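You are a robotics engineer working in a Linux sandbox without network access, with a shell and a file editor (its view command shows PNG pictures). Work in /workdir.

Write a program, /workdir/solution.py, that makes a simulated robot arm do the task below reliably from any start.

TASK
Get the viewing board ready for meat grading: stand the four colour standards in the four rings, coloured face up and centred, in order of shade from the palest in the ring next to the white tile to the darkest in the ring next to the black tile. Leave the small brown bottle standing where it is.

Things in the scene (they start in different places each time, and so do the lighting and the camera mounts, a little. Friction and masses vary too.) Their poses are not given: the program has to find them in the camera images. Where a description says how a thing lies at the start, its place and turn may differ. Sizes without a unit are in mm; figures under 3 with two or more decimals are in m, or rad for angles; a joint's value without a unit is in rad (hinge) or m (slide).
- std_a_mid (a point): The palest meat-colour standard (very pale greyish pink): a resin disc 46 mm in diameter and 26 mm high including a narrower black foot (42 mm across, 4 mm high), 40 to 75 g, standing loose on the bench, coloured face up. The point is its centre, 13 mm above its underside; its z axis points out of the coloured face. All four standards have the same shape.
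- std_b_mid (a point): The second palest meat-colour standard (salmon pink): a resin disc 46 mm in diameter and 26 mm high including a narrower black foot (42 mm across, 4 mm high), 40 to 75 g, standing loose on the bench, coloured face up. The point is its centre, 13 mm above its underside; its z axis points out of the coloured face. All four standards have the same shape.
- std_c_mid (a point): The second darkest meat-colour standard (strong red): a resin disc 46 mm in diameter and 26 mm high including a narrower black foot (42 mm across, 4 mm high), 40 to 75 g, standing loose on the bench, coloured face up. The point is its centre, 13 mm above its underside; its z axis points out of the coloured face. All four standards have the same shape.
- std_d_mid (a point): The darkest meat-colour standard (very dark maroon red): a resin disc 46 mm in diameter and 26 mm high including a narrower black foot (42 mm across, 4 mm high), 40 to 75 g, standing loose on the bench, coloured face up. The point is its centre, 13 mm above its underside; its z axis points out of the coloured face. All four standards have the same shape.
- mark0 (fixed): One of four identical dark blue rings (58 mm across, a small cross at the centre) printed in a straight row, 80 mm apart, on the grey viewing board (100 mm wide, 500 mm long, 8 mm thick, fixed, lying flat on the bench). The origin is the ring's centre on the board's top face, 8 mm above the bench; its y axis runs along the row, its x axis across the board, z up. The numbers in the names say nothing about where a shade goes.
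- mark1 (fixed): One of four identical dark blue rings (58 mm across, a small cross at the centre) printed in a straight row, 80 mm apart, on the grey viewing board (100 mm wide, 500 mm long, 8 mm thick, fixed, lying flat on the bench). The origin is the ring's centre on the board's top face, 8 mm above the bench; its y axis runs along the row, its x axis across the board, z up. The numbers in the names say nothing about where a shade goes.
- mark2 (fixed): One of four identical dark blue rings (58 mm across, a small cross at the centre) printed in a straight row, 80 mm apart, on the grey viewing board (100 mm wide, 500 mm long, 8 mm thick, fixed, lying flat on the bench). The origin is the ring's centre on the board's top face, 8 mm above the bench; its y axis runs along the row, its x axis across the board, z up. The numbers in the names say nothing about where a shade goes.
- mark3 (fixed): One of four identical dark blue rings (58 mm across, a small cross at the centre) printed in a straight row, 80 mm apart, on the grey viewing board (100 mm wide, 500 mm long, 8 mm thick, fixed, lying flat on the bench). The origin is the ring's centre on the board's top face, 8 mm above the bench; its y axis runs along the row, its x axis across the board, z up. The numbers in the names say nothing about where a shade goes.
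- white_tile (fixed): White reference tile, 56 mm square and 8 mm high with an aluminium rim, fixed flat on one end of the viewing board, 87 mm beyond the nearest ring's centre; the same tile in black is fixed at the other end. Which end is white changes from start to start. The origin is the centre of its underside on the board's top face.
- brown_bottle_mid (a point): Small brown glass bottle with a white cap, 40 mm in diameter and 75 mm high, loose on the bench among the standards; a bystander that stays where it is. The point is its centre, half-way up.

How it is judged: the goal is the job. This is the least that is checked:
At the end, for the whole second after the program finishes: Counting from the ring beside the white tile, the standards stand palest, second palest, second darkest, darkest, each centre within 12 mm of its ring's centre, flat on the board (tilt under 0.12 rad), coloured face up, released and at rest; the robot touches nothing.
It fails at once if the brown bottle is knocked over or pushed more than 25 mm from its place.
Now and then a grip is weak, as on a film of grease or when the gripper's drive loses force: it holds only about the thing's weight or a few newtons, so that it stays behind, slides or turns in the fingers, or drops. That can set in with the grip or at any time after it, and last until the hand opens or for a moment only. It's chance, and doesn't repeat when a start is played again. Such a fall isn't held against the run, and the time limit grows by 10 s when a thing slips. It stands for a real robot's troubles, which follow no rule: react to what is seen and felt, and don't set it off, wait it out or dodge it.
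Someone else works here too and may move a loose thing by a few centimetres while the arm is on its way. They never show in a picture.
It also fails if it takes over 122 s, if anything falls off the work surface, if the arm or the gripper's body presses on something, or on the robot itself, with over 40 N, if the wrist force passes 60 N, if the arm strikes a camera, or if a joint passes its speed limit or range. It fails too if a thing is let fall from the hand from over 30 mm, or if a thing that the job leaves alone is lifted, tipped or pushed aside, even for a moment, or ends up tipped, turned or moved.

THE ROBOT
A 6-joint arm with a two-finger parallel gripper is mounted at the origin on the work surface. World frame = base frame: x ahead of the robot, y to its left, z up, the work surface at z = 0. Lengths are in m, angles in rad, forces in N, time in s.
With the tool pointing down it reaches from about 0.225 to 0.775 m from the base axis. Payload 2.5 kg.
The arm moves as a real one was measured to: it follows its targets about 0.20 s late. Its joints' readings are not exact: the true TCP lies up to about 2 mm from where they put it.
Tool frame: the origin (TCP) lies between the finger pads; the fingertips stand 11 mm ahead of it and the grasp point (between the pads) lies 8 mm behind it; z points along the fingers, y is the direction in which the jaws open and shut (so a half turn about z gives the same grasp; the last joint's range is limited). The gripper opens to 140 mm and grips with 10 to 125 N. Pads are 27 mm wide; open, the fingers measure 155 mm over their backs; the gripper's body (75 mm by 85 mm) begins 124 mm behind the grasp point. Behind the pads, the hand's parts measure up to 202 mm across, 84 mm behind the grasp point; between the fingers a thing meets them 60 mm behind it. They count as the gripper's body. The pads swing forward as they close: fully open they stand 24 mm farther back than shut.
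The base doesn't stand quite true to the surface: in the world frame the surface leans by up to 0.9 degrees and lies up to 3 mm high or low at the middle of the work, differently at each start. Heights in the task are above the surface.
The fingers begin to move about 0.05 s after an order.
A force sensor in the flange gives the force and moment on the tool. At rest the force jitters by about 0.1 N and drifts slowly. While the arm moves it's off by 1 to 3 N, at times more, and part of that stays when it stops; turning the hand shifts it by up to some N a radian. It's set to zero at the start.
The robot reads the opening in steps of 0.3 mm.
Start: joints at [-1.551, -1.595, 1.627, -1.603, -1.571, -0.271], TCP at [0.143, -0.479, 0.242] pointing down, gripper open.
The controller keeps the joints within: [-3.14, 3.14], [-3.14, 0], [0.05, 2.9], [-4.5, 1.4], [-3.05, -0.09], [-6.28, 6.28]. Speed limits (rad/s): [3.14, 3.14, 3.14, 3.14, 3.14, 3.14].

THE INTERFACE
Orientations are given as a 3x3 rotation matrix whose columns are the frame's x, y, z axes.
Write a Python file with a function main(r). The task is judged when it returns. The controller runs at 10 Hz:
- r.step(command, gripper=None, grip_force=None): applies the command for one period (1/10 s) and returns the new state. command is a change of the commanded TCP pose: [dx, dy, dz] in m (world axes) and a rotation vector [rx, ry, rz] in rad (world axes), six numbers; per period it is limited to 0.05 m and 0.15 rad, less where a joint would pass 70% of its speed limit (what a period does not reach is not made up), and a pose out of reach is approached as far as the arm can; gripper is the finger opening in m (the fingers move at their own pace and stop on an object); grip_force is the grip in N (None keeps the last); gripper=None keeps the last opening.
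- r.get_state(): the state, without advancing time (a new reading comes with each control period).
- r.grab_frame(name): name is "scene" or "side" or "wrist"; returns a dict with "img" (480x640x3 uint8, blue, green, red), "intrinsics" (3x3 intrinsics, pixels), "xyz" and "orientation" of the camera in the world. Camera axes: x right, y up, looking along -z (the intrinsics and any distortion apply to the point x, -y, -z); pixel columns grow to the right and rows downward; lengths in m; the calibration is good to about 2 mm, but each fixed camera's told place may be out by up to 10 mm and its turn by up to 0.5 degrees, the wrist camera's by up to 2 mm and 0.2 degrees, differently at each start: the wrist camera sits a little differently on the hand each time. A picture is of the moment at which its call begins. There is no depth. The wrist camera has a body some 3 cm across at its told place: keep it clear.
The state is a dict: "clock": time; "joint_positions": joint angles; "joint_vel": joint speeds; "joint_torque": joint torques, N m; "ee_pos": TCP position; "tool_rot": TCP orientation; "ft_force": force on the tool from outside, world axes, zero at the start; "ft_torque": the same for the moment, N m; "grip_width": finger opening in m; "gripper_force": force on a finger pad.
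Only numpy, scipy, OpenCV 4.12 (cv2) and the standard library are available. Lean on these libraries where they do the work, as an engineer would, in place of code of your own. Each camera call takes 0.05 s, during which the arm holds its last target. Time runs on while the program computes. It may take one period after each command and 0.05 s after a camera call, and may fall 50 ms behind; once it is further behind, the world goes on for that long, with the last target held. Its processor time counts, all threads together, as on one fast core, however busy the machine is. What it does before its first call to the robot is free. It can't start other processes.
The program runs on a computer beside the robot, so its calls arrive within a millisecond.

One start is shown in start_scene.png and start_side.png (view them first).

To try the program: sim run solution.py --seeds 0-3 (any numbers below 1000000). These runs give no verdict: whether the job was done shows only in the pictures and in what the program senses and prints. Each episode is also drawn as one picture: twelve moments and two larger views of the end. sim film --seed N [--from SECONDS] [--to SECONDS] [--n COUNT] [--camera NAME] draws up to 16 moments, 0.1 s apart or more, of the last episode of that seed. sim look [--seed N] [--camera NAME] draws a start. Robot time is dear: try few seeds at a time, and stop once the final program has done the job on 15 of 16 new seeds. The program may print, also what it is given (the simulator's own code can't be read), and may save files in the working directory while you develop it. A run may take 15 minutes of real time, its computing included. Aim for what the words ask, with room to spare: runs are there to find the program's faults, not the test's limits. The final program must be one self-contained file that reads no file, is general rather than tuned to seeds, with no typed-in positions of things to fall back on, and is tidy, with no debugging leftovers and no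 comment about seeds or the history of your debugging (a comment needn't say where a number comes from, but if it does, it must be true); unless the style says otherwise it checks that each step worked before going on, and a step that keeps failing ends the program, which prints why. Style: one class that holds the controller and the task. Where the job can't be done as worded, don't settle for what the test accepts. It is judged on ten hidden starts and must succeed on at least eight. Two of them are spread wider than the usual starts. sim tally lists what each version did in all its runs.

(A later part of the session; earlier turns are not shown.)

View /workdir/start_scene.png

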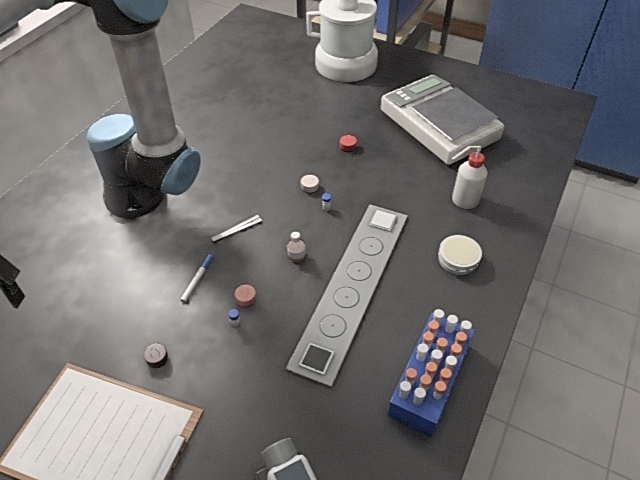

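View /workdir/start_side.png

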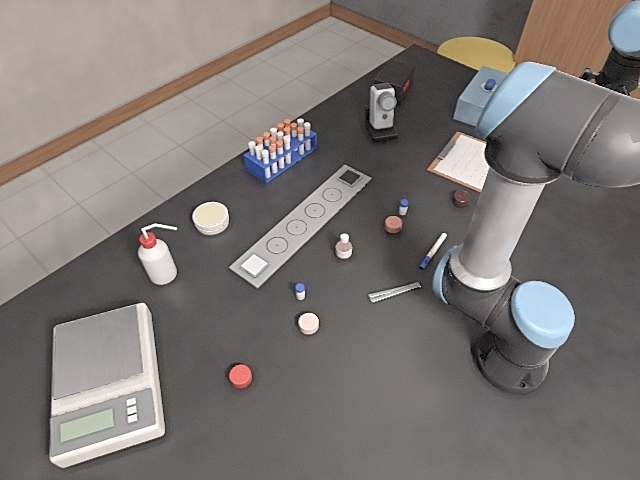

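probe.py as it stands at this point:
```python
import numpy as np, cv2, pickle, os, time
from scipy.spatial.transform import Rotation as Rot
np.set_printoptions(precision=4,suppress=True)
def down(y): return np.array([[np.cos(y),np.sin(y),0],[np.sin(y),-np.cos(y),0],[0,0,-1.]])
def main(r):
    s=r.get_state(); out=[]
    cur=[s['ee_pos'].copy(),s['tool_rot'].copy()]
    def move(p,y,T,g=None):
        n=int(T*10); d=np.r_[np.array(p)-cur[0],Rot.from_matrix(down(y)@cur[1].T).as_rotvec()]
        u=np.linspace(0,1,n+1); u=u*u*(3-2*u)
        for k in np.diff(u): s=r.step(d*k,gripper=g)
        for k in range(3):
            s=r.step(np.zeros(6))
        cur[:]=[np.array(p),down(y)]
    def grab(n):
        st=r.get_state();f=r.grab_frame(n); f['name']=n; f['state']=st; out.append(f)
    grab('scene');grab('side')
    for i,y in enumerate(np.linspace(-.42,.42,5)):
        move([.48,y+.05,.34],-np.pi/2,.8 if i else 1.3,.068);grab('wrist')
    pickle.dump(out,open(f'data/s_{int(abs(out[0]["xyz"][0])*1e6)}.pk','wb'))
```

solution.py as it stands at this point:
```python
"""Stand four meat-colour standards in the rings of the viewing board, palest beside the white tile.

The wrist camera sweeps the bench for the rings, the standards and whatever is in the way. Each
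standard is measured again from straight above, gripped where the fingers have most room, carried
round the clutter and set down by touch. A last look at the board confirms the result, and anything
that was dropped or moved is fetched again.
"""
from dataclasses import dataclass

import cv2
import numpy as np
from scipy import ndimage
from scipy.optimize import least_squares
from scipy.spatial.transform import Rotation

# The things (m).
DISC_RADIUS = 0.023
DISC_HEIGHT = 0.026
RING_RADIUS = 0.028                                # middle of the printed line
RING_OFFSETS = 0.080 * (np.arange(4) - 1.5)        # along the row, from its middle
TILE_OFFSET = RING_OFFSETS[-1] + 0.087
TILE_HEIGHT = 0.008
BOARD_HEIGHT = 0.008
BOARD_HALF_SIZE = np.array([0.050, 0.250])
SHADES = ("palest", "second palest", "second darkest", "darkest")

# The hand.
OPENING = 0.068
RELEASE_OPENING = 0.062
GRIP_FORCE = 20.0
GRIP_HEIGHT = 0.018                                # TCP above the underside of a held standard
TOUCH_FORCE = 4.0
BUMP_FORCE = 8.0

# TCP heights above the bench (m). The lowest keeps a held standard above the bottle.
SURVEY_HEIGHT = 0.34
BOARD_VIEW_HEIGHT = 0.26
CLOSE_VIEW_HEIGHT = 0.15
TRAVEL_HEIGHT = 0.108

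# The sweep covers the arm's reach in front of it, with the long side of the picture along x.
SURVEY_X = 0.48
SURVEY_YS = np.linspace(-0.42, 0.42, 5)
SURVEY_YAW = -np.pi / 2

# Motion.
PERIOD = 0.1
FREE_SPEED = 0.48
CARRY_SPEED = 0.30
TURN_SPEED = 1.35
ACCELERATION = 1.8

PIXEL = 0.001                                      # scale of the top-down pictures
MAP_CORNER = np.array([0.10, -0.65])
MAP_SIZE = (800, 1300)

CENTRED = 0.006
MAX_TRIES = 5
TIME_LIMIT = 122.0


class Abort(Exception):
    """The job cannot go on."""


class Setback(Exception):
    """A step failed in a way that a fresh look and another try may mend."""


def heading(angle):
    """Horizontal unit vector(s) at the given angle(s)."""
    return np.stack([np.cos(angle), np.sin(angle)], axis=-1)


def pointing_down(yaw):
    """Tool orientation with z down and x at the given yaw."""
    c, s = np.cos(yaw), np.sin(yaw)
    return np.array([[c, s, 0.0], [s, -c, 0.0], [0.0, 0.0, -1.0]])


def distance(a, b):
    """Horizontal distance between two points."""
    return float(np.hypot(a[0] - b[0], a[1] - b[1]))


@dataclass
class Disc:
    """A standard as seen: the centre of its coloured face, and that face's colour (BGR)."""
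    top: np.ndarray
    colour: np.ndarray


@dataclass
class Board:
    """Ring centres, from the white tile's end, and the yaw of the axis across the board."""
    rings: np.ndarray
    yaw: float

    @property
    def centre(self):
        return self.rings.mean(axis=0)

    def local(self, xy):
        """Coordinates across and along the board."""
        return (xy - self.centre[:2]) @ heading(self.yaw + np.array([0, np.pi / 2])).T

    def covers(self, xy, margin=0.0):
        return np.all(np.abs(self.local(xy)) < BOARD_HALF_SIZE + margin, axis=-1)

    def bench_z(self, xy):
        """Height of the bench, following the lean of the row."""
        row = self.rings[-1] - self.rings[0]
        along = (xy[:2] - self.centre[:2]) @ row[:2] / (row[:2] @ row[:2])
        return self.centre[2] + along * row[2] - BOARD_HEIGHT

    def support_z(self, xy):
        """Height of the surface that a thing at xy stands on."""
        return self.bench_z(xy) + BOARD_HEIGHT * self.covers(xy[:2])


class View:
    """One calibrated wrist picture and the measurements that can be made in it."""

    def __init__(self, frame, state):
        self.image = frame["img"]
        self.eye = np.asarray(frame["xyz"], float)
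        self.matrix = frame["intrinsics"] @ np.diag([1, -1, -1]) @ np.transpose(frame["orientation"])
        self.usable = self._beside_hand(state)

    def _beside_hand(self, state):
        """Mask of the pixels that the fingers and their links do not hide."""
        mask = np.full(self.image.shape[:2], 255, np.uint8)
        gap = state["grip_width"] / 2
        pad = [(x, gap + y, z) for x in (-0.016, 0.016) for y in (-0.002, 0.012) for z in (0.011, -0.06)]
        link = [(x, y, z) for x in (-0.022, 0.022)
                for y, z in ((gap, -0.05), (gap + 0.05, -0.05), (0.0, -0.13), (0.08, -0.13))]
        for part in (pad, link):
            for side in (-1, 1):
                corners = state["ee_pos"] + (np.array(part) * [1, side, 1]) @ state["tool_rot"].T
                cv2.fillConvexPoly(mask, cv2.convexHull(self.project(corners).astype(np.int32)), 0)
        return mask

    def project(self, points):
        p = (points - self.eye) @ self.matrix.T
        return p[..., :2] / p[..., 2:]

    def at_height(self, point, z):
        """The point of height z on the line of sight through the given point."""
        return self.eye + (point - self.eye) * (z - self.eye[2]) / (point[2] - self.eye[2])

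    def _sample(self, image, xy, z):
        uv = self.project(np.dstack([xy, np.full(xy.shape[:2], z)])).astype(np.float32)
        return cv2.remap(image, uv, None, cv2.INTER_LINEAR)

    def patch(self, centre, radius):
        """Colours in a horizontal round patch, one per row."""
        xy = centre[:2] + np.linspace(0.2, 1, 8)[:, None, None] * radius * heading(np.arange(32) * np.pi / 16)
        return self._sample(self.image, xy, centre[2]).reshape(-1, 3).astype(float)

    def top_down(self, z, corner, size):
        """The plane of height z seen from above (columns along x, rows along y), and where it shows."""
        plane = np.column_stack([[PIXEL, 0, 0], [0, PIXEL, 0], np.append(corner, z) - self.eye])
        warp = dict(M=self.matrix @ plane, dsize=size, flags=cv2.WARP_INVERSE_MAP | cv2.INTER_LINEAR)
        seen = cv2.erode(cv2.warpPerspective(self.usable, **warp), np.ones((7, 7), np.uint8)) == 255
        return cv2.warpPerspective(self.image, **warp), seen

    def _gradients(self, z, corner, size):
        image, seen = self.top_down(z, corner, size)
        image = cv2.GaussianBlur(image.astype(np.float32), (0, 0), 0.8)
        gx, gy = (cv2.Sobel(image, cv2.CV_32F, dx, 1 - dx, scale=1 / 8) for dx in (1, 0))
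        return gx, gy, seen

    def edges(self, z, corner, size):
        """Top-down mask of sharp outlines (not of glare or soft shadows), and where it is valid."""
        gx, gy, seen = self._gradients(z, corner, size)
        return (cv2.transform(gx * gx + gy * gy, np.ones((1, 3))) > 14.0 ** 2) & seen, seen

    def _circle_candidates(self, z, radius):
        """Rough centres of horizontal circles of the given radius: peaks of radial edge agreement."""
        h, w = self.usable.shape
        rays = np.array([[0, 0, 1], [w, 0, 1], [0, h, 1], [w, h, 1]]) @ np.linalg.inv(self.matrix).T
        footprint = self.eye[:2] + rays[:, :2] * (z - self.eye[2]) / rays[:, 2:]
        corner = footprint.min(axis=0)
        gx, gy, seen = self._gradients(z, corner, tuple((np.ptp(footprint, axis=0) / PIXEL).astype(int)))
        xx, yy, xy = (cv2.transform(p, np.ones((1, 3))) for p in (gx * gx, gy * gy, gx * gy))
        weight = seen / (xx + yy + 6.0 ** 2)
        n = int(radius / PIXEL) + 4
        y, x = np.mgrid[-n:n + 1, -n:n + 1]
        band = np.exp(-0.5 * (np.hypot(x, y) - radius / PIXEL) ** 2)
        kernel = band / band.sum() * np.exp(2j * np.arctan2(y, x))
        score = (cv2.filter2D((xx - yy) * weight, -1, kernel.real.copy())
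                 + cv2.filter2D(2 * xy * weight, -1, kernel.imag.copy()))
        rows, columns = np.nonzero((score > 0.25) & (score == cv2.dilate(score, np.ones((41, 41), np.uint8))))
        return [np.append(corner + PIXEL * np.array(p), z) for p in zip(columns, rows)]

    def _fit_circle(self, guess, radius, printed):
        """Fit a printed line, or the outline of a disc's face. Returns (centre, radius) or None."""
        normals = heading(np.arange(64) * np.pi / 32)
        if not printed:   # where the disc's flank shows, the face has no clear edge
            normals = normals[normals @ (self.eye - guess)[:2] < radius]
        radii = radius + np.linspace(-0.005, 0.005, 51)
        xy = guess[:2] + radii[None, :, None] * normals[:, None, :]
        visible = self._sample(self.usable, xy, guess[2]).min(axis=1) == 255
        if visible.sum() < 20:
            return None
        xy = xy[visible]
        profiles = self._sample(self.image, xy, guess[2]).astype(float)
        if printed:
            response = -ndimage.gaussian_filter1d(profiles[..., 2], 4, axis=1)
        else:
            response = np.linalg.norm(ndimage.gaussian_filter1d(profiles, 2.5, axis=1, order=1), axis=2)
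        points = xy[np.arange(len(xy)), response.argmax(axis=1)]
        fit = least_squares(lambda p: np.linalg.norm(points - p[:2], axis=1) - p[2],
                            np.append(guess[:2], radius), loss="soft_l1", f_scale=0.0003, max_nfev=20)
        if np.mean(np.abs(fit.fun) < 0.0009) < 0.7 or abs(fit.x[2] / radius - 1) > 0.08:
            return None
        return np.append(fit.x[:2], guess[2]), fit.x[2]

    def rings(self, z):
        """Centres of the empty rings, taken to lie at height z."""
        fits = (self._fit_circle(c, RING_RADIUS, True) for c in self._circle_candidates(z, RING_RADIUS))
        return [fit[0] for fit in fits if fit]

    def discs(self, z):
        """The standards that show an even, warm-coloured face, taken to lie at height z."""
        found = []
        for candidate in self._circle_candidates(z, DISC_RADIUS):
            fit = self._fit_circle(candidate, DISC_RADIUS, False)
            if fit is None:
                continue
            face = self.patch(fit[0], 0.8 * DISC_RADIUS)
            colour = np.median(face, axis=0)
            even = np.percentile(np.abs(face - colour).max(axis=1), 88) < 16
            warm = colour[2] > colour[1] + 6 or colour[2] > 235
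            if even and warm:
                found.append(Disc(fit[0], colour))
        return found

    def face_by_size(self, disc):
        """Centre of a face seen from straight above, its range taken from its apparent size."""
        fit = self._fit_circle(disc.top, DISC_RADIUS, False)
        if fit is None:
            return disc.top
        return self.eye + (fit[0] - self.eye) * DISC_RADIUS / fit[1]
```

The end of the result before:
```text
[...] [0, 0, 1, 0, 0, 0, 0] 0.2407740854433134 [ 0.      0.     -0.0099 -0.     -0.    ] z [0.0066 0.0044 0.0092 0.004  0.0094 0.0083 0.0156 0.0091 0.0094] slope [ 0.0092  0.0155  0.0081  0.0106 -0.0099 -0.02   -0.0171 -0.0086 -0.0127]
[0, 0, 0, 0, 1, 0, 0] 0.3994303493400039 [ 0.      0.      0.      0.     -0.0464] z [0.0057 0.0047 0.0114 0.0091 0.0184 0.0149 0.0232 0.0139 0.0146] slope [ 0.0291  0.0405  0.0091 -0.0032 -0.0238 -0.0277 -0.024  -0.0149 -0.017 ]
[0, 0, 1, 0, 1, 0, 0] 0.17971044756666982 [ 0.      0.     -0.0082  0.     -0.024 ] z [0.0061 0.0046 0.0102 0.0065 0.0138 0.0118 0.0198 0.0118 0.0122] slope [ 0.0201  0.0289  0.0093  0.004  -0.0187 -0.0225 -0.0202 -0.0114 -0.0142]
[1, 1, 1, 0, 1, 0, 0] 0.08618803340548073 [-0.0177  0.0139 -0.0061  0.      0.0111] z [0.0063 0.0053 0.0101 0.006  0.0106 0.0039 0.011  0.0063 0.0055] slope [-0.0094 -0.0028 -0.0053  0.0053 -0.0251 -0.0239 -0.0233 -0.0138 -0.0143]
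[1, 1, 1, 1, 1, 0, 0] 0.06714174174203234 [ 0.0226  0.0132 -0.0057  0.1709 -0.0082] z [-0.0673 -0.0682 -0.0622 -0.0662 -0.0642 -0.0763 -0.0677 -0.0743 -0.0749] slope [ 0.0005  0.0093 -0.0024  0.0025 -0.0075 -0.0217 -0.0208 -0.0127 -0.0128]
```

```bash
cd /workdir; python3 - <<'E'
s=open('probe.py').read()
a=s.index("    grab('scene');grab('side')"); b=s.index("    pickle.dump")
s=s[:a]+"""    grab('scene')
    move([.5,-.1,.3],-1.57,1.6,.068)
    for (x,y,z,yaw,T) in [(.6,0,.3,-1.57,.8),(.66,.1,.2,-1.57,.8),(.52,.05,.2,-1.57,.8),(.6,-.05,.13,-1.57,.8),(.53,-.1,.13,0,1.8),(.53,.1,.13,0,.8),(.52,0,.28,0,.9),(.6,0,.28,0,.7),(.6,0,.3,1.57,1.8),(.52,-.08,.2,1.57,.8),(.66,-.04,.15,1.57,.8)]:
        c=np.array([x,y,z]); 
        if yaw: c[:2]+=np.array([np.sin(yaw)*-.02,0])
        move(c,yaw,T); r.step(np.zeros(6)); grab('wrist')
"""+s[b:].replace('data/s_','data/c_')
open('probe2.py','w').write(s)
E
sim run probe2.py --seeds 10,11,7 | grep -v drawn
cat > b.py <<'E'
import cv2,numpy as np,pickle,glob
from solution import *
np.set_printoptions(precision=4,suppress=True,linewidth=150)
S=[]
for p in sorted(glob.glob('data/c_*')):
    obs=[]
    for f in pickle.load(open(p,'rb')):
        if f['name']!='wrist': continue
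        v=View(f,f['state'])
        for c in v.rings(.008):
            col=np.median(v.patch(c,.02),axis=0)
            uv=v.project(c)
            if col[2]-col[1]<6 and col[2]>130 and 25<uv[1]<270 and 25<uv[0]<615: obs.append((f,uv,c))
    C=np.array([o[2] for o in obs]); y0=C[:,1].min()
    idx=np.round((C[:,1]-y0-.005)/.0795).astype(int)
    S.append((obs,idx,np.r_[C[C[:,1].argmin()],np.pi/2,0])); print(p,len(obs))
def res(p,use,S):
    g=p[:7]*use; out=[]
    for i,(obs,idx,_) in enumerate(S):
        b=p[7+5*i:12+5*i]
        for (f,uv,c),k in zip(obs,idx):
            P=b[:3]+k*.08*np.r_[np.cos(b[3]),np.sin(b[3]),b[4]]
            q=Rotation.from_rotvec(g[:3]).apply(f['orientation'].T@(P-f['xyz']-f['state']['tool_rot']@np.r_[g[5:7],0]))*[1,-1,-1]
            n=q[:2]/q[2]; r2=n@n; n=n*(1+g[3]+g[4]*r2)
            K=f['intrinsics']; out+=list(n*K[0,0]+K[:2,2]-uv)
    return np.r_[out,p[:7]*1]
for use in ([0]*7,[1,1,1,0,0,1,1],[1,1,1,1,0,1,1],[1]*7):
  for T in [[s] for s in S]:
    r=least_squares(res,np.r_[np.zeros(7),np.concatenate([s[2] for s in T])],args=(np.array(use),T),loss='soft_l1')
    print(use,round(r.fun.std(),3),r.x[:7],r.x[7:])
E
python3 b.py
```

```text
seed 10: ran (19.0 s)
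  peaks (forces smoothed over 0.04 s; joint_speed as a share of its limit): {'wrist_N': 1.42, 'joint_speed': 0.44}
seed 11: ran (19.0 s)
  peaks (forces smoothed over 0.04 s; joint_speed as a share of its limit): {'wrist_N': 1.44, 'joint_speed': 0.44}
seed 7: ran (19.0 s)
  peaks (forces smoothed over 0.04 s; joint_speed as a share of its limit): {'wrist_N': 1.43, 'joint_speed': 0.44}
3 run
data/c_871958.pk 23
data/c_873869.pk 27
data/c_899930.pk 29
[0, 0, 0, 0, 0, 0, 0] 0.735 [0. 0. 0. 0. 0. 0. 0.] [ 0.5938 -0.0033  0.0111  1.4864  0.0068]
[0, 0, 0, 0, 0, 0, 0] 1.675 [0. 0. 0. 0. 0. 0. 0.] [ 0.631  -0.184   0.0088  1.4217 -0.0045]
[0, 0, 0, 0, 0, 0, 0] 1.805 [0. 0. 0. 0. 0. 0. 0.] [ 0.572  -0.1611  0.0045  1.4603  0.0248]
[1, 1, 1, 0, 0, 1, 1] 0.218 [-0.0042  0.0032 -0.004   0.      0.     -0.0008 -0.0009] [ 0.594  -0.0032  0.0101  1.4873  0.0084]
[1, 1, 1, 0, 0, 1, 1] 0.309 [-0.0045 -0.0004 -0.0086 -0.      0.      0.0002 -0.0009] [ 0.634  -0.1826  0.0055  1.4293  0.0006]
[1, 1, 1, 0, 0, 1, 1] 0.28 [-0.0036  0.004  -0.0065  0.      0.      0.      0.0003] [ 0.5737 -0.1624  0.006   1.4657  0.0077]
[1, 1, 1, 1, 0, 1, 1] 0.208 [-0.0051  0.0023 -0.0042  0.0051  0.     -0.0007 -0.0006] [ 0.594  -0.0032  0.0082  1.4873  0.0086]
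[1, 1, 1, 1, 0, 1, 1] 0.283 [-0.0028 -0.0008 -0.0084 -0.0083 -0.      0.0002 -0.0008] [ 0.634  -0.1827  0.0087  1.429  -0.0002]
[1, 1, 1, 1, 0, 1, 1] 0.28 [-0.0035  0.004  -0.0065 -0.001   0.     -0.      0.0003] [ 0.5737 -0.1624  0.0064  1.4657  0.0077]
[1, 1, 1, 1, 1, 1, 1] 0.204 [-0.0052  0.0022 -0.0041  0.0048  0.0068 -0.0007 -0.0005] [ 0.594  -0.0032  0.0081  1.4875  0.0065]
[1, 1, 1, 1, 1, 1, 1] 0.283 [-0.0027 -0.0008 -0.0084 -0.0086 -0.0021  0.0002 -0.0008] [ 0.634  -0.1826  0.0089  1.429  -0.0001]
[1, 1, 1, 1, 1, 1, 1] 0.279 [-0.0033  0.004  -0.0065 -0.002  -0.0054 -0.0001  0.0003] [ 0.5737 -0.1624  0.0071  1.4658  0.007 ]
```

```bash
cd /workdir; python3 - <<'E'
s=open('solution.py').read()
s=s.replace("(0.0, -0.13), (0.08, -0.13))]","(0.015, -0.13), (0.08, -0.13))]")
s=s.replace('''        fits = (self._fit_circle(c, RING_RADIUS, True) for c in self._circle_candidates(z, RING_RADIUS))
        return [fit[0] for fit in fits if fit]
''','''        found = []
        for candidate in self._circle_candidates(z, RING_RADIUS):
            fit = self._fit_circle(candidate, RING_RADIUS, True)
            if fit is None:
                continue
            line = np.median(self._colours(fit[0], np.array([fit[1]])), axis=0)
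            if line[0] > line[2] + 10:
                found.append(fit[0])
        return found
''')
s=s.replace('''    def patch(self, centre, radius):
        """Colours in a horizontal round patch, one per row."""
        xy = centre[:2] + np.linspace(0.2, 1, 8)[:, None, None] * radius * heading(np.arange(32) * np.pi / 16)
        return self._sample(self.image, xy, centre[2]).reshape(-1, 3).astype(float)
''','''    def _colours(self, centre, radii):
        """Visible colours on horizontal circles about a centre, one per row."""
        xy = centre[:2] + radii[:, None, None] * heading(np.arange(32) * np.pi / 16)
        visible = self._sample(self.usable, xy, centre[2]) == 255
        return self._sample(self.image, xy, centre[2])[visible].astype(float)

    def patch(self, centre, radius):
        """Visible colours in a horizontal round patch, one per row."""
        return self._colours(centre, radius * np.linspace(0.2, 1, 8))
''')
s=s.replace("* DISC_RADIUS / fit[1]","* FACE_RADIUS / fit[1]")
s=s.replace("DISC_HEIGHT = 0.026\n","FACE_RADIUS = 0.0224                               # what the outline of the face measures in pictures\nDISC_HEIGHT = 0.026\n")
s=s.replace("from dataclasses import dataclass\n","from dataclasses import dataclass\nfrom itertools import permutations\n")
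s+='''

class BoardSetter:
    """The arm's controller and the task."""

    def __init__(self, robot):
        self.robot = robot
        self.state = robot.get_state()
        self.target = np.array(self.state["ee_pos"])
        self.yaw = np.arctan2(self.state["tool_rot"][1, 0], self.state["tool_rot"][0, 0])
        self.holding = False
        self.board = None
        self.discs = []          # palest first
        self.clutter = None      # top-down mask of what not to carry a standard over

    # Motion

    def step(self, position=None, yaw=None, opening=None):
        """Run one control period towards the given pose; notice if a held standard has gone."""
        position = self.target if position is None else np.array(position)
        yaw = self.yaw if yaw is None else yaw
        command = np.concatenate([position - self.target, [0.0, 0.0, yaw - self.yaw]])
        self.state = self.robot.step(command, gripper=opening, grip_force=GRIP_FORCE)
        self.target, self.yaw = position, yaw
        if self.holding and not self.disc_between_fingers():
            self.holding = False
            raise Setback("it slipped out of the fingers")

    def disc_between_fingers(self):
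        return abs(self.state["grip_width"] - 2 * DISC_RADIUS) < 0.005

    def settle(self, tolerance=0.0006):
        """Wait for the arm to catch up with its target."""
        for _ in range(12):
            if np.linalg.norm(self.state["ee_pos"] - self.target) < tolerance:
                return
            self.step()
        self.target = np.array(self.state["ee_pos"])
        raise Setback("the arm did not reach its target")

    def follow(self, path, yaw=None, speed=FREE_SPEED):
        """Lead the target smoothly through the points of a path, turning to the given yaw."""
        path = np.vstack([self.target, path])
        lengths = np.append(0, np.cumsum(np.linalg.norm(np.diff(path, axis=0), axis=1)))
        start_yaw, turn = self.yaw, 0.0 if yaw is None else yaw - self.yaw
        duration = max(1.5 * lengths[-1] / speed, np.sqrt(6 * lengths[-1] / ACCELERATION),
                       1.5 * abs(turn) / TURN_SPEED, PERIOD)
        rest_force = self.state["ft_force"]
        for t in np.linspace(0, 1, int(np.ceil(duration / PERIOD)) + 1)[1:]:
            share = t * t * (3 - 2 * t)
            point = [np.interp(share * lengths[-1], lengths, axis) for axis in path.T]
            self.step(point, start_yaw + share * turn)
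            if self.state["ft_force"][2] - rest_force[2] > BUMP_FORCE:
                self.step(self.state["ee_pos"] + [0, 0, 0.005])
                raise Setback("the hand met something")

    def move_vertically(self, z, speed=FREE_SPEED):
        self.follow(np.append(self.target[:2], z), speed=speed)

    def lower_until_touch(self, z, speed, rest_force):
        """Go down to z at a steady speed. True if something pushed back before that."""
        for _ in range(int((self.target[2] - z) / (speed * PERIOD)) + 1):
            self.step(np.append(self.target[:2], max(z, self.target[2] - speed * PERIOD)))
            if self.state["ft_force"][2] - rest_force > TOUCH_FORCE:
                self.step(np.append(self.target[:2], self.state["ee_pos"][2]))
                return True
        return False

    def work_fingers(self, opening):
        """Order an opening and wait until the fingers have stopped."""
        self.step(opening=opening)
        for _ in range(20):
            width = self.state["grip_width"]
            self.step()
            if abs(self.state["grip_width"] - width) < 0.0005:
                return

    def rise(self):
        """Go straight up to the height at which the hand clears everything."""
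        z = self.board.bench_z(self.target) + TRAVEL_HEIGHT
        if self.target[2] < z:
            self.move_vertically(z, CARRY_SPEED)
            self.settle(0.008)

    # Seeing

    def look(self):
        return View(self.robot.grab_frame("wrist"), self.state)

    def look_from(self, xy, z, yaw):
        """Take a picture with the camera above xy (as far as the arm reaches) and the TCP at height z."""
        tcp = xy - (pointing_down(yaw) @ self.camera_offset)[:2]
        reach = np.linalg.norm(tcp)
        self.follow(np.append(tcp * np.clip(reach, *REACH) / reach, z), yaw)
        self.settle()
        return self.look()

    def sweep(self, stations):
        """Pictures from the given stations, begun at the nearer end."""
        if distance(stations[-1], self.target) < distance(stations[0], self.target):
            stations = stations[::-1]
        return [self.look_from(np.array(xy), SURVEY_HEIGHT, SURVEY_YAW) for xy in stations]

    def discs_in(self, view):
        """The standards in a picture, each at the height of the surface it stands on."""
        discs = view.discs(self.board.bench_z(view.eye) + DISC_HEIGHT + BOARD_HEIGHT / 2)
        for disc in discs:
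            disc.top = view.at_height(disc.top, self.board.support_z(disc.top) + DISC_HEIGHT)
        return discs

    def find_board(self, views):
        """Find the row of rings in the sweep, measure it from above, and tell its ends apart."""
        seen = np.array([ring for view in views for ring in view.rings(BOARD_HEIGHT)]).reshape(-1, 3)
        ends = [(a, b) for a, b in permutations(seen, 2) if abs(distance(a, b) - np.ptp(RING_OFFSETS)) < 0.015]
        if not ends:
            raise Abort("the row of rings was not found")
        board = Board.through(*min(ends, key=lambda pair: abs(distance(*pair) - np.ptp(RING_OFFSETS))))
        for shift in (0.02, 0.05, 0.0):
            view = self.look_from(board.centre[:2] - shift * heading(board.yaw), BOARD_VIEW_HEIGHT, board.yaw)
            seen = view.rings(BOARD_HEIGHT)
            matches = [c for ring in board.rings for c in seen if distance(c, ring) < 0.02]
            if len(matches) == 4:
                break
        else:
            raise Abort("the four rings could not be measured")

        def row(p):
            return p[:3] + np.outer(RING_OFFSETS, np.append(heading(p[3]), p[4]))

        def misfit(p):
            return np.append(view.project(row(p)) - view.project(np.array(matches)), 10 * p[4])

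        direction = board.rings[-1] - board.rings[0]
        guess = np.append(board.centre, [np.arctan2(direction[1], direction[0]), 0.0])
        board = Board.through(*row(least_squares(misfit, guess).x)[[0, -1]])
        shades = []
        for tile in board.tiles:
            patches = [v.patch(tile, 0.015) for v in views + [view]]
            shades.append(np.median(np.vstack(patches)))
        if not abs(shades[0] - shades[1]) > 30:
            raise Abort("the white tile could not be told from the black one")
        self.board = board if shades[0] > shades[1] else Board.through(*board.rings[[-1, 0]])

    def find_discs(self, views):
        """Find the four standards and rank them, sweeping more widely if some are missing."""
        discs = self.merge_sightings(views)
        for x in (SURVEY_X + 0.12, SURVEY_X - 0.12):
            if len(discs) < 4:
                views = views + self.sweep([(x, y) for y in (SURVEY_YS[1:] + SURVEY_YS[:-1]) / 2])
                discs = self.merge_sightings(views)
        if len(discs) != 4:
            raise Abort(f"{len(discs)} standards were seen standing face up, not 4")
        self.discs = by_shade(discs)
        self.map_clutter(views)

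    def merge_sightings(self, views):
        """One entry per standard: its latest place, and its colour where it had least glare."""
        discs = []
        for view in views:
            earlier = list(discs)
            for disc in self.discs_in(view):
                same = min(earlier, key=lambda other: distance(other.top, disc.top), default=None)
                if same is not None and distance(same.top, disc.top) < 0.04:
                    same.top = disc.top
                    same.colour = min(same.colour, disc.colour, key=lambda colour: colour[1])
                else:
                    discs.append(disc)
        return discs

    def map_clutter(self, views):
        """Mark all outlines but the board's and the standards', and all that was not seen."""
        edges, seen = zip(*(view.edges(self.board.centre[2], MAP_CORNER, MAP_SIZE) for view in views))
        clutter = (np.any(edges, axis=0) | ~np.any(seen, axis=0)).astype(np.uint8)
        outline = self.board.outline(margin=0.006)
        cv2.fillConvexPoly(clutter, ((outline - MAP_CORNER) / PIXEL).astype(np.int32), 0)
        for disc in self.discs:
            paint_disc(clutter, disc.top, 0.036, 0)
        self.clutter = clutter

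    # Planning

    def roomiest_yaw(self, view, top):
        """The yaw at which the open fingers keep farthest from whatever is round a standard."""
        half = 0.11
        corner, size = top[:2] - half, (int(2 * half / PIXEL),) * 2
        floor = top[2] - DISC_HEIGHT
        blocked, _ = view.edges(floor, corner, size)
        xy = corner + PIXEL * np.dstack(np.indices(size)[::-1])
        for centre, radius in [(view.at_height(top, floor), 0.030), (top, 0.028)]:
            blocked &= np.linalg.norm(xy - centre[:2], axis=2) > radius
        for ring in self.board.rings:   # the printed lines are no obstacle
            blocked &= np.abs(np.linalg.norm(xy - view.at_height(ring, floor)[:2], axis=2) - RING_RADIUS) > 0.005
        room = PIXEL * cv2.distanceTransform((~blocked).astype(np.uint8), cv2.DIST_L2, 5)

        def least_room(yaw, offsets):
            local = np.array([(x, side * y) for x in np.linspace(-0.014, 0.014, 7) for y in offsets for side in (-1, 1)])
            cells = ((local @ heading(yaw + np.array([0, np.pi / 2])) + half) / PIXEL).astype(int)
            return room[cells[:, 1], cells[:, 0]].min()

        def merit(turn):
            pads = least_room(self.board.yaw + turn, np.linspace(DISC_RADIUS, OPENING / 2 + 0.008, 5))
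            links = least_room(self.board.yaw + turn, np.linspace(0.045, 0.075, 7))
            return min(pads, 0.025) + 0.3 * min(links, 0.020) - 0.002 * abs(turn), pads

        turn = max(np.radians(np.arange(-90, 91, 5)), key=merit)
        return self.board.yaw + turn

    def route(self, index, goal):
        """A curve from here to the goal over bare bench, so that a slipping standard hits nothing."""
        clutter = self.clutter.copy()
        for other in self.discs[:index] + self.discs[index + 1:]:
            paint_disc(clutter, other.top, DISC_RADIUS, 1)
        room = PIXEL * cv2.distanceTransform(1 - clutter, cv2.DIST_L2, 5)
        t = np.linspace(0, 1, 41)[1:, None]
        handles = np.array([(0.0, 0.0)] + [r * heading(a) for r in (0.08, 0.17, 0.28) for a in np.arange(12) * np.pi / 6])
        handles = np.pad(handles, ((0, 0), (0, 1)))[:, None]
        curves = (self.target + t * t * (3 - 2 * t) * (goal - self.target)
                  + 3 * t * (1 - t) ** 2 * handles[:, None] + 3 * t * t * (1 - t) * handles[None]).reshape(-1, len(t), 3)
        cells = ((curves[..., :2] - MAP_CORNER) / PIXEL).astype(int).clip(0, np.array(MAP_SIZE) - 1)
        crowding = np.clip(1 - room[cells[..., 1], cells[..., 0]] / 0.06, 0, 1) ** 2
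        reach = np.linalg.norm(curves[..., :2], axis=2)
        toll = 1 + 25 * crowding + 100 * ((reach < REACH[0]) | (reach > REACH[1]))
        strides = np.linalg.norm(np.diff(curves, axis=1), axis=2)
        return curves[np.argmin((strides * toll[:, 1:]).sum(axis=1))]

    def next_to_move(self):
        """A standard that is out of place and whose ring is free; None when all are in place."""
        astray = [i for i in range(4) if distance(self.discs[i].top, self.board.rings[i]) > CENTRED]
        free = [i for i in astray if all(distance(self.discs[k].top, self.board.rings[i]) > 0.066
                                         for k in range(4) if k != i)]
        if astray and not free:
            raise Abort("the rings left to fill are blocked by other standards")
        return min(free, key=lambda i: distance(self.discs[i].top, self.target), default=None)

    # The steps of the job

    def measure(self, index):
        """Look at a standard from straight above, following it if it has moved."""
        disc = self.discs[index]
        others = self.discs[:index] + self.discs[index + 1:]
        for _ in range(3):
            view = self.look_from(disc.top[:2] + 0.008 * heading(self.board.yaw),
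                                  self.board.support_z(disc.top) + CLOSE_VIEW_HEIGHT, self.board.yaw)
            seen = [d for d in self.discs_in(view) if all(distance(d.top, o.top) > 0.02 for o in others)]
            if not seen:
                break
            found = min(seen, key=lambda d: distance(d.top, disc.top))
            disc.top = found.top
            if distance(found.top, view.eye) < 0.018:
                by_size = view.face_by_size(found)[2]
                disc.top = view.at_height(found.top, np.clip((by_size + found.top[2]) / 2, by_size - 0.004, None))
                return view
        raise Setback("it is not where it was")

    def pick(self, index):
        """Grip a standard and lift it."""
        disc = self.discs[index]
        for _ in range(3):
            view = self.measure(index)
            yaw = self.roomiest_yaw(view, disc.top)
            grip_z = disc.top[2] - DISC_HEIGHT + GRIP_HEIGHT
            self.follow(np.append(disc.top[:2], self.board.bench_z(disc.top) + TRAVEL_HEIGHT), yaw)
            self.settle(0.003)
            self.move_vertically(grip_z + 0.028, 0.15)
            self.settle(0.001)
            near = [d for d in self.look().discs(disc.top[2]) if distance(d.top, disc.top) < 0.006]
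            if near:
                break
            self.rise()
        else:
            raise Setback("it did not stay put under the hand")
        if self.lower_until_touch(grip_z, 0.035, self.state["ft_force"][2]):
            raise Setback("a finger came down on something")
        self.settle(0.001)
        self.work_fingers(0.0)
        if not self.disc_between_fingers():
            raise Setback("the fingers did not close on it")
        self.holding = True
        self.rise()

    def set_down(self, floor):
        """Lower the held standard onto the surface of the given height, and let go."""
        touch_z = floor + GRIP_HEIGHT
        self.move_vertically(touch_z + 0.030, 0.15)
        self.settle(0.002)
        rest_force = self.state["ft_force"][2]
        if not self.lower_until_touch(touch_z + 0.006, 0.030, rest_force):
            self.lower_until_touch(touch_z - 0.006, 0.010, rest_force)
        self.holding = False
        self.work_fingers(RELEASE_OPENING)
        self.rise()
        self.step(opening=OPENING)

    def place(self, index):
        """Carry the held standard to its ring and stand it there."""
        ring = self.board.rings[index]
        self.follow(self.route(index, ring + [0, 0, TRAVEL_HEIGHT - BOARD_HEIGHT]), self.board.yaw, CARRY_SPEED)
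        self.settle(0.004)
        self.set_down(ring[2])
        self.discs[index].top = ring + [0, 0, DISC_HEIGHT]

    def recover(self, index):
        """Free the hand and find the standard again, nearby or else by a new sweep."""
        here = self.state["ee_pos"][:2]
        if self.holding:
            self.set_down(self.board.support_z(here))
        self.work_fingers(RELEASE_OPENING)
        self.rise()
        self.step(opening=OPENING)
        others = self.discs[:index] + self.discs[index + 1:]
        view = self.look_from(here, BOARD_VIEW_HEIGHT, self.board.yaw)
        strays = [d for d in self.discs_in(view) if all(distance(d.top, o.top) > 0.012 for o in others)]
        if len(strays) == 1:
            self.discs[index].top = strays[0].top
        else:
            self.find_discs(self.sweep(SURVEY_STATIONS))

    def inspect(self):
        """Look at the whole board. True if the four standards stand centred and in order."""
        view = self.look_from(self.board.centre[:2] - 0.02 * heading(self.board.yaw), BOARD_VIEW_HEIGHT, self.board.yaw)
        discs = [d for d in self.discs_in(view) if self.board.covers(d.top[:2], 0.02)]
        if len(discs) != 4:
            self.find_discs(self.sweep(SURVEY_STATIONS))
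            return False
        self.discs = by_shade(discs)
        return self.next_to_move() is None

    def run(self):
        frame = self.robot.grab_frame("wrist")
        self.camera_offset = self.state["tool_rot"].T @ (frame["xyz"] - self.state["ee_pos"])
        self.step(opening=OPENING)
        views = self.sweep(SURVEY_STATIONS)
        self.find_board(views)
        self.find_discs(views)
        tries = [0] * 4
        while True:
            index = self.next_to_move()
            if index is None:
                if self.inspect():
                    break
                continue
            tries[index] += 1
            if tries[index] > MAX_TRIES:
                raise Abort(f"the {SHADES[index]} standard is not in its ring after {MAX_TRIES} tries")
            try:
                self.pick(index)
                self.place(index)
            except Setback as setback:
                print(f"The {SHADES[index]} standard: {setback}. Trying again.")
                self.recover(index)
        offsets = ", ".join(f"{1000 * distance(d.top, ring):.1f}" for d, ring in zip(self.discs, self.board.rings))
        print(f"Done: the standards stand in order, {offsets} mm from the rings' centres.")


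def main(r):
    try:
        BoardSetter(r).run()
    except (Abort, Setback) as reason:
        print(f"Stopped: {reason}.")
'''
s=s.replace('''    @property
    def centre(self):
        return self.rings.mean(axis=0)
''','''    @classmethod
    def through(cls, first, last):
        """The board whose end rings lie at the given points."""
        across = np.cross(last - first, [0, 0, 1])
        across *= np.sign(across @ (first + last))   # away from the robot
        return cls(np.linspace(first, last, 4), np.arctan2(across[1], across[0]))

    @property
    def centre(self):
        return self.rings.mean(axis=0)

    @property
    def tiles(self):
        """Centres of the two tiles' faces."""
        along = (self.rings[-1] - self.rings[0]) / np.ptp(RING_OFFSETS)
        return self.centre + np.outer([-TILE_OFFSET, TILE_OFFSET], along) + [0, 0, TILE_HEIGHT]

    def outline(self, margin):
        corners = (BOARD_HALF_SIZE + margin) * np.array([[1, 1], [1, -1], [-1, -1], [-1, 1]])
        return self.centre[:2] + corners @ heading(self.yaw + np.array([0, np.pi / 2]))
''')
s=s.replace('''@dataclass
class Disc:''','''def paint_disc(mask, centre, radius, value):
    """Fill a circle in a mask of the bench."""
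    cv2.circle(mask, tuple(int(c) for c in (centre[:2] - MAP_CORNER) / PIXEL), int(radius / PIXEL), value, -1)


def by_shade(discs):
    """The standards, palest first: the darkest is the dimmest, the others rank by depth of red."""
    darkest, *others = sorted(discs, key=lambda disc: disc.colour[2])
    return sorted(others, key=lambda disc: disc.colour[2] / disc.colour[1]) + [darkest]


@dataclass
class Disc:''')
s=s.replace("SURVEY_YAW =","SURVEY_STATIONS = [(SURVEY_X, y) for y in SURVEY_YS]\nSURVEY_YAW =")
s=s.replace("SURVEY_YS = np.linspace(-0.42, 0.42, 5)","SURVEY_YS = np.linspace(-0.42, 0.38, 5)")
s=s.replace("PERIOD = 0.1\n","PERIOD = 0.1\nREACH = (0.26, 0.76)\n")
open('solution.py','w').write(s)
E
cat > dbg_tail.py <<'E'

import pickle, os
np.set_printoptions(precision=4,suppress=True,linewidth=160)
class Dbg(BoardSetter):
    def __init__(s,r):
        s.log=[];s.frames=[];super().__init__(r)
    def step(s,*a,**k):
        try: super().step(*a,**k)
        finally: s.log.append(dict(s.state,target=s.target.copy(),holding=s.holding))
    def look(s):
        f=s.robot.grab_frame('wrist'); f['state']=s.state; f['name']='wrist'; s.frames.append(f); return View(f,s.state)
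    def find_discs(s,v):
        super().find_discs(v); print('t',round(s.state['clock'],1),'rings',s.board.rings[[0,-1]].ravel(),'colours',[d.colour.astype(int).tolist() for d in s.discs])
    def roomiest_yaw(s,v,top):
        y=super().roomiest_yaw(v,top); d=min(s.discs_in(v),key=lambda d:distance(d.top,top))
        s.frames[-1]['pick']=(top.copy(),y)
        s.msg=f"t {s.state['clock']:.1f} top {top} size-plane {1e3*(v.face_by_size(d)[2]-d.top[2]):.1f} yaw {np.degrees(y):.0f} col {d.colour}"; print(s.msg); return y
    def route(s,i,g):
        c=super().route(i,g); s.frames[-1]['route']=c; s.frames[-1]['clutter']=s.clutter; return c
    def lower_until_touch(s,z,sp,f):
        t=super().lower_until_touch(z,sp,f)
        if s.holding and (t or sp<.02):
            ring=min(s.board.rings,key=lambda q:distance(q,s.target)); print(f"     touch {t} dz {1e3*(s.target[2]-ring[2]-GRIP_HEIGHT):.1f}")
        return t
def main(r):
    d=Dbg(r); key=int(abs(r.grab_frame('scene')['xyz'][0])*1e6); print('key',key)
    try: d.run()
    except (Abort,Setback) as e: print('Stopped',e)
    finally: pickle.dump((d.log,d.frames,None if d.board is None else (d.board.rings,d.board.yaw)),open(f'data/r_{key}.pk','wb'))
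E
cat > go.sh <<'E'
cat solution.py dbg_tail.py > dbg.py; sim run dbg.py --seeds $1
E
sh go.sh 0-1
```

```text
seed 0: ran (9.42 s, 0.28 s of it while the program computed)
  peaks (forces smoothed over 0.04 s; joint_speed as a share of its limit): {'wrist_N': 1.36, 'joint_speed': 0.37}
  printed:
    key 886334
    Stopped the row of rings was not found
seed 1: ran (77.48 s, 0.68 s of it while the program computed)
  peaks (forces smoothed over 0.04 s; joint_speed as a share of its limit): {'wrist_N': 1.37, 'joint_speed': 0.52}
  printed:
    key 903398
    t 11.3 rings [0.6801 0.0317 0.0051 0.6497 0.2697 0.0059] colours [[218, 230, 252], [175, 190, 255], [105, 109, 206], [110, 112, 141]]
    t 13.0 top [0.5573 0.1972 0.025 ] size-plane 2.6 yaw 7 col [181. 197. 255.]
    t 16.7 top [0.5571 0.1972 0.0252] size-plane 3.0 yaw 7 col [181. 197. 255.]
    t 20.4 top [0.5572 0.1972 0.0252] size-plane 2.9 yaw 7 col [182. 197. 255.]
    The second palest standard: it did not stay put under the hand. Trying again.
    t 25.9 top [0.5572 0.1972 0.0254] size-plane 3.3 yaw 7 col [182. 197. 255.]
    t 29.6 top [0.5572 0.1972 0.0253] size-plane 3.1 yaw 7 col [182. 197. 255.]
    t 33.3 top [0.5572 0.1972 0.0251] size-plane 2.8 yaw 7 col [182. 197. 255.]
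    The second palest standard: it did not stay put under the hand. Trying again.
    t 38.7 top [0.5572 0.1972 0.0253] size-plane 3.1 yaw 7 col [182. 197. 255.]
    t 42.4 top [0.5572 0.1972 0.0251] size-plane 2.8 yaw 7 col [182. 197. 255.]
    t 46.1 top [0.5572 0.1972 0.0251] size-plane 2.8 yaw 7 col [182. 197. 255.]
    The second palest standard: it did not stay put under the hand. Trying again.
    t 51.6 top [0.5571 0.1972 0.0253] size-plane 3.1 yaw 7 col [182. 197. 255.]
    t 55.3 top [0.5572 0.1972 0.0252] size-plane 3.0 yaw 7 col [181.5 197.  255. ]
    t 59.0 top [0.5572 0.1972 0.0251] size-plane 2.7 yaw 7 col [181. 197. 255.]
    The second palest standard: it did not stay put under the hand. Trying again.
    t 64.4 top [0.5572 0.1972 0.0252] size-plane 2.9 yaw 7 col [182. 197. 255.]
    t 68.1 top [0.5572 0.1972 0.0252] size-plane 2.9 yaw 7 col [182. 197. 255.]
    t 71.8 top [0.5572 0.1972 0.0252] size-plane 2.9 yaw 7 col [182. 197. 255.]
    The second palest standard: it did not stay put under the hand. Trying again.
    Stopped the second palest standard is not in its ring after 5 tries
seed 0 drawn, picture: /workdir/pics/film_15_0.png
seed 1 drawn, picture: /workdir/pics/film_15_1.png
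2 run
```

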